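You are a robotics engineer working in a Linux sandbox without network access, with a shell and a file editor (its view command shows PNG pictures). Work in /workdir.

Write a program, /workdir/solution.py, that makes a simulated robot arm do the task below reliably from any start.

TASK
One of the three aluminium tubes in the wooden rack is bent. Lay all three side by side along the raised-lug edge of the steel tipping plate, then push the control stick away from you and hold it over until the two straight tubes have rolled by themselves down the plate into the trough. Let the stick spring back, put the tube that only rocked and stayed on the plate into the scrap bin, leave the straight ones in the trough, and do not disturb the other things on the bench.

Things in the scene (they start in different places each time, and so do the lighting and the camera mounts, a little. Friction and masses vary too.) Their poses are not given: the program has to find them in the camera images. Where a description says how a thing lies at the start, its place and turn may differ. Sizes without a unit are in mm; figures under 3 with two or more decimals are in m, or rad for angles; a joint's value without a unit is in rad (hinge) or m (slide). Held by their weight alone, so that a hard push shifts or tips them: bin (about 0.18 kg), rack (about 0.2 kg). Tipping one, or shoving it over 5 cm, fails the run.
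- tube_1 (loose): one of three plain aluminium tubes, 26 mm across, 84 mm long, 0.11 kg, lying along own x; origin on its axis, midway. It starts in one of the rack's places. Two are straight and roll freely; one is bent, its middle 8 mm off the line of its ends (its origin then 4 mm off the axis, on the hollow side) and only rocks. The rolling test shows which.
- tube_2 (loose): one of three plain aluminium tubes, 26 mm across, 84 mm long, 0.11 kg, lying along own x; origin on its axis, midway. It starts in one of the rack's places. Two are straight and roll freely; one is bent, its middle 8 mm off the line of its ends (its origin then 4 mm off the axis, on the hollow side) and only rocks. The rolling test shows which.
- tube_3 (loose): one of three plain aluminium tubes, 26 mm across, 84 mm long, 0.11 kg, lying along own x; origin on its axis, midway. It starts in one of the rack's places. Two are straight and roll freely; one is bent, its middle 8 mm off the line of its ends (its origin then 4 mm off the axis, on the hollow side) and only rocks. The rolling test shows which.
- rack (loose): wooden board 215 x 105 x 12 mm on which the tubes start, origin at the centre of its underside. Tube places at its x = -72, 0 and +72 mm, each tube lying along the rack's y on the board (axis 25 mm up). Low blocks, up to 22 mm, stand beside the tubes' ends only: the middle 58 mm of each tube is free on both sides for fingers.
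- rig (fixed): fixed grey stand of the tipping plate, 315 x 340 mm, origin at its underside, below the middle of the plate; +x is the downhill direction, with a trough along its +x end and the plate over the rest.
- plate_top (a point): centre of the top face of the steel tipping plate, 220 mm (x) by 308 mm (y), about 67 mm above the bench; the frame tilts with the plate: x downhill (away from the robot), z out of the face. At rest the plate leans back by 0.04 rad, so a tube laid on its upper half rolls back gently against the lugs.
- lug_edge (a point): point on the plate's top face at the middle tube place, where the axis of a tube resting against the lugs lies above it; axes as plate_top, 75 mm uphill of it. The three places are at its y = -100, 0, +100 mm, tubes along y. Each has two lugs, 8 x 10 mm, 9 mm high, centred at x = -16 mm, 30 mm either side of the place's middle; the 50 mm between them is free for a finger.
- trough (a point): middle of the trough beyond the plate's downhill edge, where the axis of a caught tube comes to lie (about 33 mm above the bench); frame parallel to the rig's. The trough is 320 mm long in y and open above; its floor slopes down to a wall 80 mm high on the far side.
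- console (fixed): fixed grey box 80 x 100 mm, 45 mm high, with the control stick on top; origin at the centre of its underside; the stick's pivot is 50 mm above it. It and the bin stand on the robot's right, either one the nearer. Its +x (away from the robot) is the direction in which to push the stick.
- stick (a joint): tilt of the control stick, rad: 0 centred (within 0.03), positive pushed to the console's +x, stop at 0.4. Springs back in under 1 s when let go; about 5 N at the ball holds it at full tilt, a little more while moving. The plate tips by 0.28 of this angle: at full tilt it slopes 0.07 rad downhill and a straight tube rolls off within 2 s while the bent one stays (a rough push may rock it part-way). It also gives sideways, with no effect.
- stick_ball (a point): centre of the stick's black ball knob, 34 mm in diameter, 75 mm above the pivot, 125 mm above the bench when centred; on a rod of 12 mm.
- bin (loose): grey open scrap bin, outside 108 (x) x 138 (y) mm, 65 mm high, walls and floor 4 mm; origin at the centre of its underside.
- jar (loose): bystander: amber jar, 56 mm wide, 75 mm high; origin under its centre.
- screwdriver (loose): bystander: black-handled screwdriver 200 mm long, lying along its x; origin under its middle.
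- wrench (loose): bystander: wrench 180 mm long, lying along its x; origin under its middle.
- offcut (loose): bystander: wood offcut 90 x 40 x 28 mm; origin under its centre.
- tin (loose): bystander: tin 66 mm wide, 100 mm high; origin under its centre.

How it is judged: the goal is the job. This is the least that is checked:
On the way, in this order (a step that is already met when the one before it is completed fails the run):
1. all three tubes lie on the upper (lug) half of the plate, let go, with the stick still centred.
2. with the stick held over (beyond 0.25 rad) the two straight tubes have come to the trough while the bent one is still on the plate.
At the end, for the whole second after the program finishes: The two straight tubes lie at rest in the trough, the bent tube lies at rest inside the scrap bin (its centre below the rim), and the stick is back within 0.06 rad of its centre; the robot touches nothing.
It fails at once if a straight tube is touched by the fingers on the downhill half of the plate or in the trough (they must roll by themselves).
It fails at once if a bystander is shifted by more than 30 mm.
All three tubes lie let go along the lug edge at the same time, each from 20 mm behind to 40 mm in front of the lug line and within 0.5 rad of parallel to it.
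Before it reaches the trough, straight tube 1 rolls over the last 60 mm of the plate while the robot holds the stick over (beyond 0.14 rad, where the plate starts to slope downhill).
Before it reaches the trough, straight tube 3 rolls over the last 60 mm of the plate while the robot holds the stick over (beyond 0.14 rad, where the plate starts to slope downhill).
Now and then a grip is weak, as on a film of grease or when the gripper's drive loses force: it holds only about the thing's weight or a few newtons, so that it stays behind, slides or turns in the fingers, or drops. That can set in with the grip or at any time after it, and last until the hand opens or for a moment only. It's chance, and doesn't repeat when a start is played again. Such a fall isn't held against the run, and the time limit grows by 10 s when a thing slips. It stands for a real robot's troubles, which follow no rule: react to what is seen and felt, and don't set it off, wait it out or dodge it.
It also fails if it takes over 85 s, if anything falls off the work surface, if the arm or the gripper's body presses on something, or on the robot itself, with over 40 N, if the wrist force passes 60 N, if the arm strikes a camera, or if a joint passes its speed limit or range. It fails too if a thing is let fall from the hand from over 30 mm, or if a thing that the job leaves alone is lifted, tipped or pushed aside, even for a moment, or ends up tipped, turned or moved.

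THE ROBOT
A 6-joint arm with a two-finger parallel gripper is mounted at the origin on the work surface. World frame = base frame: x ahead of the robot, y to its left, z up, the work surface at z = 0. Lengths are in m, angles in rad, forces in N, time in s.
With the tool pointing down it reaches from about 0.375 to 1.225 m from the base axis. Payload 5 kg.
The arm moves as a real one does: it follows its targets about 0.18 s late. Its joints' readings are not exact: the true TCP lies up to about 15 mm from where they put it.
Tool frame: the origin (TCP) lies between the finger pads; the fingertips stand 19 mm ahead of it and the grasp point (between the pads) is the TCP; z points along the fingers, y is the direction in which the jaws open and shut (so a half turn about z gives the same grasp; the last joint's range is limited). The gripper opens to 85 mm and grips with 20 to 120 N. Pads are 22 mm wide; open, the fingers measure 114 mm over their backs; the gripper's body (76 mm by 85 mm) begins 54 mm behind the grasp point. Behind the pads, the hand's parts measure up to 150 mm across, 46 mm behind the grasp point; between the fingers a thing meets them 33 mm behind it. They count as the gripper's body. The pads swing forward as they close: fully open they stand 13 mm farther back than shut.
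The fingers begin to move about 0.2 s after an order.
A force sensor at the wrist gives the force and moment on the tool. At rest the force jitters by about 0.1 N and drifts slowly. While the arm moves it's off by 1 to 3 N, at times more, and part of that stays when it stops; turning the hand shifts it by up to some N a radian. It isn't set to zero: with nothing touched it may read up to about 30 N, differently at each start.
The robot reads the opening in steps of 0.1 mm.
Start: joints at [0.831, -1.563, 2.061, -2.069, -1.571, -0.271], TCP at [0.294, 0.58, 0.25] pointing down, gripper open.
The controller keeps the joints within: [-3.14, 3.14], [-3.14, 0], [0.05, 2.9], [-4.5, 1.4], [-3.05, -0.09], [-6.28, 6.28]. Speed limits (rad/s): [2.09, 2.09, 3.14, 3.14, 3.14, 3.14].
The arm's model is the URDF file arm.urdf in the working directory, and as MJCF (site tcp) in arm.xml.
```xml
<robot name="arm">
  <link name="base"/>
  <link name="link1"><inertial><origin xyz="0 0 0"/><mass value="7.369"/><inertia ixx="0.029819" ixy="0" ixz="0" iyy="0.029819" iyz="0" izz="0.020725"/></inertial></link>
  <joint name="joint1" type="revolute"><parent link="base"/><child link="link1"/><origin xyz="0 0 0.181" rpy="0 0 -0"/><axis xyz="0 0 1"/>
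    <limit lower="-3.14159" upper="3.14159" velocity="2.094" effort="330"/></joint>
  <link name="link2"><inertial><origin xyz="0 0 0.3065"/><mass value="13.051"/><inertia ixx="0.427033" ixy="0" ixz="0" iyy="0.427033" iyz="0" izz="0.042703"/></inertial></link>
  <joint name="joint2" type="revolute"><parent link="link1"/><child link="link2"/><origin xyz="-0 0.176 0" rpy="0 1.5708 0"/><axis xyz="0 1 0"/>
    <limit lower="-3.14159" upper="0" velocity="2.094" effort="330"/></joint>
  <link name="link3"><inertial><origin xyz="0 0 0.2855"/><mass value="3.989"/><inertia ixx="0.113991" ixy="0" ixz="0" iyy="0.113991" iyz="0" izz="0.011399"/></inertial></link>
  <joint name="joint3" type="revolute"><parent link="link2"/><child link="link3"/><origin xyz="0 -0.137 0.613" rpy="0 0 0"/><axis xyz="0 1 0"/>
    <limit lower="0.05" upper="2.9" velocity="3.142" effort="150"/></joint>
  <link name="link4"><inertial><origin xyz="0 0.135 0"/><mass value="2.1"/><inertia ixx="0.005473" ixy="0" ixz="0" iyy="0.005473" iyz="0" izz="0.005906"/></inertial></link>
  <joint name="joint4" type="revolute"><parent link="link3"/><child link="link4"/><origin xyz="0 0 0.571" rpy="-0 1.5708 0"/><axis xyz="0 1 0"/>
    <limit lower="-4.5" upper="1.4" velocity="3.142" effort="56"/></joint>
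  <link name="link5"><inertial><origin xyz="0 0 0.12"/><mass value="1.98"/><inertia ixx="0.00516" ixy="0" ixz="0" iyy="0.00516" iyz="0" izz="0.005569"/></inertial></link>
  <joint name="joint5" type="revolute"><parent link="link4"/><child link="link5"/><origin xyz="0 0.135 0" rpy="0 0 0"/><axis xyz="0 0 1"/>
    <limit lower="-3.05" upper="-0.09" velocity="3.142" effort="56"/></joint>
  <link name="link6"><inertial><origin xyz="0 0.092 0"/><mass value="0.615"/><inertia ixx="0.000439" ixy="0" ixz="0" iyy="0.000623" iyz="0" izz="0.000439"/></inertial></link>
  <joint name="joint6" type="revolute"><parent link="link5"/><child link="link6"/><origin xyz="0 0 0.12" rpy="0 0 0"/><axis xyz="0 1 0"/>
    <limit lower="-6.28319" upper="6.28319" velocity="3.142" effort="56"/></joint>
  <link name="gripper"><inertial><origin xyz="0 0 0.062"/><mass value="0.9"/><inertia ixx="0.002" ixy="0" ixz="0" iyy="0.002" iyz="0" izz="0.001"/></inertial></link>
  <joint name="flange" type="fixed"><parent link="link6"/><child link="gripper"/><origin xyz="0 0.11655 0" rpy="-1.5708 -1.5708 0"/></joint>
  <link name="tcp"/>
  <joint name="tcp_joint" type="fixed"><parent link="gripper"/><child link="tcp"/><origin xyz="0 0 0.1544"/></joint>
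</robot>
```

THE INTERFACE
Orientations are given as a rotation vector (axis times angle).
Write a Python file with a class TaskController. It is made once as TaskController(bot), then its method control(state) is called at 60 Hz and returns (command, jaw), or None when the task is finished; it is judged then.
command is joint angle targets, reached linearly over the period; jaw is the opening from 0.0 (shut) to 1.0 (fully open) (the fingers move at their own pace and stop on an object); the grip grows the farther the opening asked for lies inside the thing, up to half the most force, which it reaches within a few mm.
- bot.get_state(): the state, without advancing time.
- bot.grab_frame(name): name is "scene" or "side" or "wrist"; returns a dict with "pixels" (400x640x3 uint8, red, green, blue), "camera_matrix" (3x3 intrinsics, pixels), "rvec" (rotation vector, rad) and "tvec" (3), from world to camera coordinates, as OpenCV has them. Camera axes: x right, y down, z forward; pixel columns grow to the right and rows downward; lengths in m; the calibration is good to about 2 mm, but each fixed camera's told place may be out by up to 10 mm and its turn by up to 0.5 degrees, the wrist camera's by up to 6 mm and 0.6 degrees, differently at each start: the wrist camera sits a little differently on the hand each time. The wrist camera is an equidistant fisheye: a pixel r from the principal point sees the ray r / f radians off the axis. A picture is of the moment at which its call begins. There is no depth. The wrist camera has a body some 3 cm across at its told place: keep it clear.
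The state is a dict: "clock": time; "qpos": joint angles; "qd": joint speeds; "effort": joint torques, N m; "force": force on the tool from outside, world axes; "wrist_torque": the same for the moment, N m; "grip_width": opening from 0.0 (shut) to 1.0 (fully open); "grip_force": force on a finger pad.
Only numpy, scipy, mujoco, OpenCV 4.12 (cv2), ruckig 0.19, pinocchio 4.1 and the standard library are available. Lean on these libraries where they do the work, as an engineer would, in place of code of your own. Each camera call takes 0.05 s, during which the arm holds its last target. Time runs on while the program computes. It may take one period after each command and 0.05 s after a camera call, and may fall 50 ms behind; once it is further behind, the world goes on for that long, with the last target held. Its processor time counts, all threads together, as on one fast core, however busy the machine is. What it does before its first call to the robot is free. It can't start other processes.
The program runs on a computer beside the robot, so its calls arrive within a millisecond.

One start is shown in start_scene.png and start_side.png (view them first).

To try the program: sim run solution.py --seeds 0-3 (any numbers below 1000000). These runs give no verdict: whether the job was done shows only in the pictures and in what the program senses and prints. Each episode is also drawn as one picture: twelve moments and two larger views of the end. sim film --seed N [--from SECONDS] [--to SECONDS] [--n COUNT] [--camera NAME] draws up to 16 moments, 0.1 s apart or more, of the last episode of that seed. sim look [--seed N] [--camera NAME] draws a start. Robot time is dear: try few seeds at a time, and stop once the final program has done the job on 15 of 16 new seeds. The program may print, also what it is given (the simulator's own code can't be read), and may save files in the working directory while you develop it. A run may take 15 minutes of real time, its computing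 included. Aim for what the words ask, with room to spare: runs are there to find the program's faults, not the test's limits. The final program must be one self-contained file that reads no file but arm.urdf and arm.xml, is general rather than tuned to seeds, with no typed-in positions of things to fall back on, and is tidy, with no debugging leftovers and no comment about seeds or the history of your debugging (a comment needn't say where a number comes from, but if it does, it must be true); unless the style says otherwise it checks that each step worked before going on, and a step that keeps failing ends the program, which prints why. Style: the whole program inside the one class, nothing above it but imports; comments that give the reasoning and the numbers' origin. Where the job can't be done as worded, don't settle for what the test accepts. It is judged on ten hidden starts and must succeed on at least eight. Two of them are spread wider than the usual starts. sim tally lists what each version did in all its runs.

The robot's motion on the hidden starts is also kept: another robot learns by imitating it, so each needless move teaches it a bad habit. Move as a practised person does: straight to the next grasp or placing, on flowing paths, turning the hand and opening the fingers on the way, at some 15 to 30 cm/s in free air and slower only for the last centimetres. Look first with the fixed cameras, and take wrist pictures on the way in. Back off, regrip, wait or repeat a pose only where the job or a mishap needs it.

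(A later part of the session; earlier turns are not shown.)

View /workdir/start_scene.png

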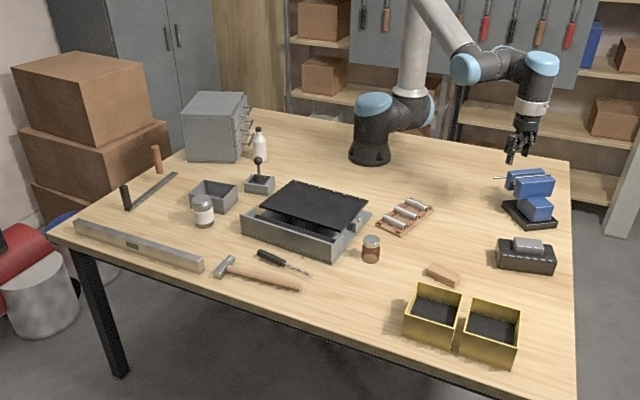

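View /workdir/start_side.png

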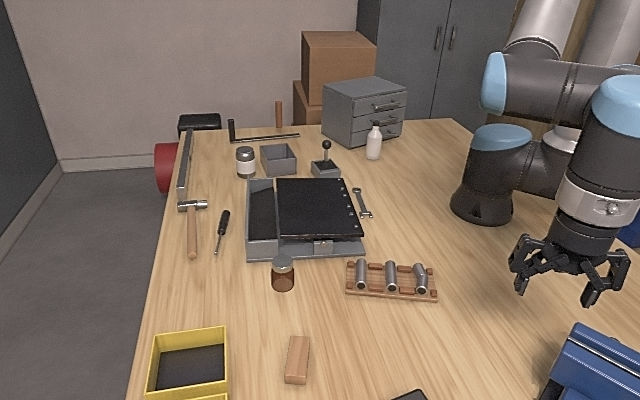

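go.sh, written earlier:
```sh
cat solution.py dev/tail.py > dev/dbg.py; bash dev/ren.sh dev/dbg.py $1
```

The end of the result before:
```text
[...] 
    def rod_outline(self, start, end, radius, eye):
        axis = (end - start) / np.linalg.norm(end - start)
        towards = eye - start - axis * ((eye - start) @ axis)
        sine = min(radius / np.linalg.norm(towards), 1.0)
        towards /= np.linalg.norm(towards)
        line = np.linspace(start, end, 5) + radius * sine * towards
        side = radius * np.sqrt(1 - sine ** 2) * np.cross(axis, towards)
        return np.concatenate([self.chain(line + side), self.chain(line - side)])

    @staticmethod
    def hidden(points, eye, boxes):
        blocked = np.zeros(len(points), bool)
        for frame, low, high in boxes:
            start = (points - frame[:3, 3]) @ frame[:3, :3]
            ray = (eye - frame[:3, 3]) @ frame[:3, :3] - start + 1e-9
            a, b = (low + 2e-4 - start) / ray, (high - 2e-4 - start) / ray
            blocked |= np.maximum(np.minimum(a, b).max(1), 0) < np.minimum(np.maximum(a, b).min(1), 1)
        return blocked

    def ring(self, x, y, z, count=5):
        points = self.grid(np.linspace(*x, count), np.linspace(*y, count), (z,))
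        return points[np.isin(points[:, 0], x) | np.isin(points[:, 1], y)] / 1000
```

```bash
cd /workdir && sed -n 704,766p solution.py; echo ......; sed -n 995,1030p solution.py
```

```text
                if inside.any():
                    scores[:, inside] = self.score_map(screened[:1], model, np.eye(4), spots[inside], turns)
            tube = self.choose_stray(screened[:1], spots, turns, scores - clutter, clutter, 0.85)
        return tube

    def choose_stray(self, views, spots, turns, scores, clutter, best):
        """Looks closely at the five best-scoring spots; returns the best tube, if good enough."""
        tube = None
        for spot, turn in self.peaks(scores, spots, 5):
            # It may lie across a block or on another tube.  That needs clear evidence from several
            # views, for a grip that is too low still holds and one that is too high does not.
            for height in (0, 0.01, 0.022) if len(views) > 1 else (0,):
                found, score = self.search(views, self.tube_model(0), self.pose(spots[spot], turns[turn]),
                                           0.012, (height,), (-0.13, 0, 0.13), 0.003)
                score -= clutter[turn, spot] + 9 * height
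                if score > best - 0.15: self.note("stray", len(views), self.flat(found) * 1000, height, score, clutter[turn, spot])
                if score > best and self.vacant(found[None, :3, 3])[0]:
                    best, tube = score, found
        return tube

    # ------------------------------------------------------------------ pictures

    def look(self, camera="wrist"):
        frame = self.bot.grab_frame(camera)
        turn = cv2.Rodrigues(np.asarray(frame["rvec"], float))[0]
        pose = np.eye(4)
        pose[:3, :3], pose[:3, 3] = turn.T, -turn.T @ np.ravel(frame["tvec"])
        red, green, blue = cv2.split(cv2.GaussianBlur(frame["pixels"].astype(np.float32), (0, 0), 0.7))
        total = red + green + blue + 60
        image = cv2.merge([cv2.log(total + 40), 4 * (red - blue) / total, 6 * (red - green) / total])
        view = dict(pose=pose, matrix=np.asarray(frame["camera_matrix"], float), image=image,
                    fisheye=camera == "wrist", screens=[])
        if camera == "wrist":
            tool = view["tool"] = self.forward(self.state["qpos"])
            view["told"] = np.linalg.inv(tool) @ pose
            view["pose"] = tool @ self.mount @ view["told"]
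            view["screens"] = self.hand_boxes(tool)
        elif camera in self.cameras:
            view["pose"] = self.poses["rig"] @ self.cameras[camera]
        return view

    @staticmethod
    def lens(view, x, y, z):
        if view["fisheye"]:
            r = np.sqrt(x * x + y * y) + 1e-9
            scale = np.arctan2(r, z) / r
        else:
            scale = 1 / np.maximum(z, 1e-3)
        (fx, _, cx), (_, fy, cy) = view["matrix"][:2].tolist()
        return x * scale * fx + cx, y * scale * fy + cy

    def project(self, view, points):
        local = (points - view["pose"][:3, 3]) @ view["pose"][:3, :3]
        return np.stack(self.lens(view, *np.moveaxis(local, -1, 0)), -1)

    def fields(self, view):
        if "fields" not in view:
            image = cv2.pyrDown(view["image"]) if view["fisheye"] else view["image"]
            gx, gy = (cv2.Sobel(image, -1, d, 1 - d, ksize=1) for d in (1, 0))
            xx, yy, xy = (cv2.transform(p, np.ones((1, 3))) for p in (gx * gx, gy * gy, gx * gy))
            total = xx + yy + 0.15 ** 2
            grey = np.clip(1.3 - 1.3 * image[..., 1] / float(np.percentile(image[::8, ::8, 1], 75)), 0, 1)
            view["fields"] = cv2.GaussianBlur(cv2.merge([(xx - yy) / total, 2 * xy / total, grey]), (0, 0), 1.0)
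......
        return blocked

    def ring(self, x, y, z, count=5):
        points = self.grid(np.linspace(*x, count), np.linspace(*y, count), (z,))
        return points[np.isin(points[:, 0], x) | np.isin(points[:, 1], y)] / 1000

    @staticmethod
    def grid(xs, ys, zs=(0.0,)):
        return np.stack(np.meshgrid(xs, ys, zs, indexing="ij"), -1).reshape(-1, 3)

    @staticmethod
    def chain(points):
        return np.stack([points[:-1], points[1:]], 1)

    @staticmethod
    def pose(position=(0, 0, 0), yaw=0.0, pitch=0.0):
        pose = np.eye(4)
        pose[:3, :3], pose[:3, 3] = Rotation.from_euler("ZY", (yaw, pitch)).as_matrix(), position
        return pose

    @staticmethod
    def flat(pose):
        return np.r_[pose[:3, 3], np.arctan2(-pose[0, 1], pose[1, 1])]

    @staticmethod
    def apply(pose, points):
        return points @ pose[:3, :3].T + pose[:3, 3]

    @staticmethod
    def within(frame, pose):
        """A pose's position in another frame."""
        return (pose[:3, 3] - frame[:3, 3]) @ frame[:3, :3]
```

```bash
cd /workdir && cat dev/n.py dev/go.sh dev/tail.py; ls data | grep run_; python3 - <<'E'
import pickle,glob,numpy as np
for f in sorted(glob.glob('data/run_s*.pkl')):
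    d=pickle.load(open(f,'rb'))
    print(f, type(d), list(d.keys()) if isinstance(d,dict) else len(d)); break
E
```

```text
from c import *
import sys
for s in sys.argv[1:]: print('--',s); print('\n'.join(load('run_s'+s)['notes']))
cat solution.py dev/tail.py > dev/dbg.py; bash dev/ren.sh dev/dbg.py $1

import pickle, time
Base=TaskController
class Spy:
    def __init__(s,bot,c): s.bot=bot; s.c=c
    def grab_frame(s,n):
        f=s.bot.grab_frame(n); s.c.fr.append(dict(name=n,frame=f,state=s.c.state,holding=s.c.holding,poses={k:v.copy() for k,v in s.c.poses.items()},mount=s.c.mount.copy(),cameras=dict(s.c.cameras),laid=list(s.c.laid),in_rack=list(s.c.in_rack))); return f
class TaskController(Base):
    def __init__(s,bot):
        s.fr=[]; s.log=[]; s.notes=[]; super().__init__(Spy(bot,s)); s.fn="data/run_%d.pkl"%time.time_ns(); print(s.fn)
    def note(s,*a):
        s.notes.append('%.2f '%s.state['clock']+' '.join(str(np.round(x,3 if np.ndim(x)==0 else 1)) if not isinstance(x,str) else x for x in a))
    def control(s,st):
        try: r=super().control(st)
        except Exception:
            import traceback; traceback.print_exc(); print(traceback.format_exc()); r=None
        if r is not None and (np.linalg.norm(st['force']-s.log[0][0]['force'])>30 if s.log else False) and not getattr(s,'sv',0): s.sv=1; pickle.dump(dict(fr=s.fr,log=s.log,notes=s.notes,poses=s.poses),open(s.fn,'wb'))
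        s.log.append((st,r,s.holding,s.goal.copy()))
        if r is None or st['clock']>84:
            pickle.dump(dict(fr=s.fr,log=s.log,notes=s.notes,poses=s.poses),open(s.fn,'wb')); return None
        return r
run_s0.pkl
run_s1.pkl
run_s10.pkl
run_s11.pkl
run_s12.pkl
run_s13.pkl
run_s14.pkl
run_s15.pkl
run_s16.pkl
run_s17.pkl
run_s18.pkl
run_s2.pkl
run_s3.pkl
run_s4.pkl
run_s5.pkl
run_s6.pkl
run_s7.pkl
run_s8.pkl
run_s9.pkl
data/run_s0.pkl <class 'dict'> ['fr', 'log', 'notes', 'poses']
```

```bash
cd /workdir && python3 - <<'E'
import pickle,re
for s in range(18):
    d=pickle.load(open(f'data/run_s{s}.pkl','rb'))
    out={}
    for n in d['notes']:
        n=n.replace('\n',' ')
        m=re.match(r'\S+ sight (\w+) \[.*?\] \[(.*)\]',n)
        if m: out.setdefault(m[1],[]).append(max(map(float,m[2].split())))
        m=re.match(r'\S+ (tube|pads|in bin) .* (\S+)$',n)
        if m: out.setdefault(m[1],[]).append(m[2])
    print(s,out)
    print('    ',[n.split('lanes')[1] for n in d['notes'] if 'lanes' in n][-2:])
E
```

```text
0 {'pads': ['0.749'], 'rack': [58.3, 44.6, 47.9], 'tube': ['148.2]', ']', '162.8]', '105.9]'], 'rig': [59.6], 'console': [25.2, 23.5, 34.1], 'bin': [48.6], 'in bin': ['-1.374']}
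     [' [ 22.1 -63.   82.  -63.   40.5 -83. ]', ' [ 22.2 -63.   81.8 -63.   40.3 -83. ]']
1 {'pads': ['0.817'], 'rack': [59.9, 36.8, 36.8], 'tube': ['99.4]', '146.9]', '152.5]', '74.6]'], 'rig': [59.4], 'console': [33.1], 'bin': [42.4], 'in bin': ['1.374']}
     [' [ 63.8 -63.   34.3 -83.   45.8 -79. ]', ' [ 64.1 -59.   34.4 101.   46.1 -79. ]']
2 {'pads': ['0.721'], 'rack': [48.5, 40.2, 42.9], 'tube': ['95.8]', '162.2]', '157.7]', '93.8]'], 'rig': [62.1], 'console': [57.3], 'bin': [46.5], 'in bin': ['-1.374']}
     [' [19.9  1.8 14.3  1.4 16.2  2. ]', ' [20.1  2.4  2.6 20.7  2.4 21.7]']
3 {'pads': ['0.721'], 'rack': [53.1, 50.4, 52.0], 'tube': ['109.3]', '173.3]', '157.2]', '82.8]'], 'rig': [66.2], 'console': [51.7], 'bin': [31.2], 'in bin': ['-1.374']}
     [' [21.4  2.4 22.5  1.7 23.5  1.5]', ' [21.2  2.4  2.5 34.1  2.5 33.9]']
4 {'pads': ['0.792'], 'rack': [40.8, 35.9, 36.3], 'tube': ['131.9]', '146.8]', '116.7]', '96.5]'], 'rig': [65.5], 'console': [27.2, 32.1], 'bin': [47.5], 'in bin': ['-1.374']}
     [' [ 37.4 101.   38.4 105.   77.7 -63. ]', ' [ 37.1 101.   37.8 105.   76.8 -63. ]']
5 {'pads': ['0.686'], 'rack': [48.0, 44.2, 42.8], 'tube': ['145.8]', '141.1]', '160.3]', '104.7]'], 'rig': [65.3], 'console': [57.0], 'bin': [48.3], 'in bin': ['-1.374']}
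     [' [16.8  1.5 26.   1.3 15.6  1.2]', ' [ 1.9 23.2 25.6  3.1  1.7 28.4]']
6 {'pads': ['0.755'], 'rack': [52.8, 48.0, 48.0], 'tube': ['105.4]', '179.5]', '171.1]', '108.8]'], 'rig': [70.6], 'console': [56.9], 'bin': [49.1], 'in bin': ['-1.571']}
     [' [22.1  3.2 10.2  2.  10.9  2.5]', ' [22.2  3.4  1.7 22.2  1.8 22.8]']
7 {'pads': ['0.737'], 'rack': [59.7, 42.9, 45.9], 'tube': ['110.7]', '185.4]', '176.6]', '105.9]'], 'rig': [69.6], 'console': [62.0], 'bin': [51.1], 'in bin': ['-1.571']}
     [' [16.8  3.3 11.5  4.9 12.4  3.3]', ' [16.9  2.7  1.4 24.5  1.5 23.3]']
8 {'pads': ['0.778'], 'rack': [46.1, 38.2, 39.9], 'tube': ['97.6]', '176.7]', '179.7]', '93.3]'], 'rig': [64.3], 'console': [37.6], 'bin': [49.7], 'in bin': ['-1.571']}
     [' [ 56.4 -63.   25.1 105.   35.3 101. ]', ' [ 60.8 -63.   27.3 105.   37.8 101. ]']
9 {'pads': ['0.758'], 'rack': [37.1, 32.3, 31.8], 'tube': ['126.9]', '107.8]', ']', '98.2]'], 'rig': [55.3], 'console': [49.5], 'bin': [36.2], 'in bin': ['-1.571']}
     [' [ 9.9  2.4 25.2  1.9 14.5  0.8]', ' [ 4.6 20.2 24.7  3.1  2.7 25. ]']
10 {'pads': ['0.83'], 'rack': [58.9, 51.9, 46.8], 'tube': ['109.8]', ']', ']', '106.4]'], 'rig': [65.1], 'console': [56.7], 'bin': [46.9], 'in bin': ['-1.374']}
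     [' [17.5  0.8 12.5  1.   9.6  1.2]', ' [17.5  0.9  1.5 16.3  1.2 17.3]']
11 {'pads': ['0.806'], 'rack': [35.0, 33.2, 31.2], 'tube': ['150.9]', '134.1]', '155.3]', '85.7]', '71.1]'], 'rig': [52.0], 'console': [50.3], 'bin': [42.8], 'in bin': ['-1.374']}
     [' [ 1.2  3.4 26.   4.6  1.6  3.6]', ' [ 1.1 26.7 26.2  4.8  1.4 30.9]']
12 {'pads': ['0.766'], 'rack': [61.4, 44.2, 46.2], 'tube': ['124.2]', '153.4]', '132.1]', '165.8]', '93.6]'], 'rig': [75.0], 'console': [58.3], 'bin': [49.8], 'in bin': ['-1.571']}
     [' [23.3  3.5 24.9  2.4 25.9  2. ]', ' [ 2.3 52.9 25.2  6.6  2.9 49.8]']
13 {'pads': ['0.696'], 'rack': [50.5, 41.9, 43.6], 'tube': [']', '169.8]', '169.6]', '80.6]'], 'rig': [64.1], 'console': [55.6], 'bin': [45.0], 'in bin': ['-1.571']}
     [' [21.1  1.5  9.1  1.7  8.2  1.6]', ' [21.3  1.3  2.1 25.8  2.1 24.7]']
14 {'pads': ['0.732'], 'rack': [34.1, 28.1, 34.7], 'tube': [']', '144.6]', '142.2]', '75.6]'], 'rig': [61.8], 'console': [51.0], 'bin': [45.7], 'in bin': ['0.0']}
     [' [20.   2.7 24.8  3.4 27.   2.5]', ' [20.4  2.1  2.4 37.4  2.1 42.4]']
15 {'pads': ['0.736'], 'rack': [25.9, 23.8, 18.3, 27.1], 'tube': ['73.1]', '116.7]', '114.5]', '89.6]'], 'rig': [52.4], 'console': [43.8], 'bin': [40.1], 'in bin': ['-1.374']}
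     [' [26.8  2.6 21.3  2.5 21.8  2.8]', ' [26.9  5.1  2.6 48.8  1.8 54.1]']
16 {'pads': ['0.769'], 'rack': [49.9, 47.7, 46.0, 44.1], 'tube': ['1.173', '1.311', '1.276', '1.198', '0.765'], 'rig': [81.2], 'console': [57.3], 'bin': [37.9], 'in bin': ['0.768']}
     [' [23.6  2.7 29.2  1.7 26.2  1.8]', ' [ 4.3 57.4 29.3 13.1  2.3 49. ]']
17 {'pads': ['0.689'], 'rack': [44.3, 42.6, 41.6], 'tube': ['138.7]', '176.8]', '141.2]', '108.6]'], 'rig': [66.0], 'console': [62.2], 'bin': [44.3], 'in bin': ['-1.571']}
     [' [19.8  1.5 20.2  1.5 27.4  1.2]', ' [ 1.9 23.6  1.8 19.4 27.3  4. ]']
```

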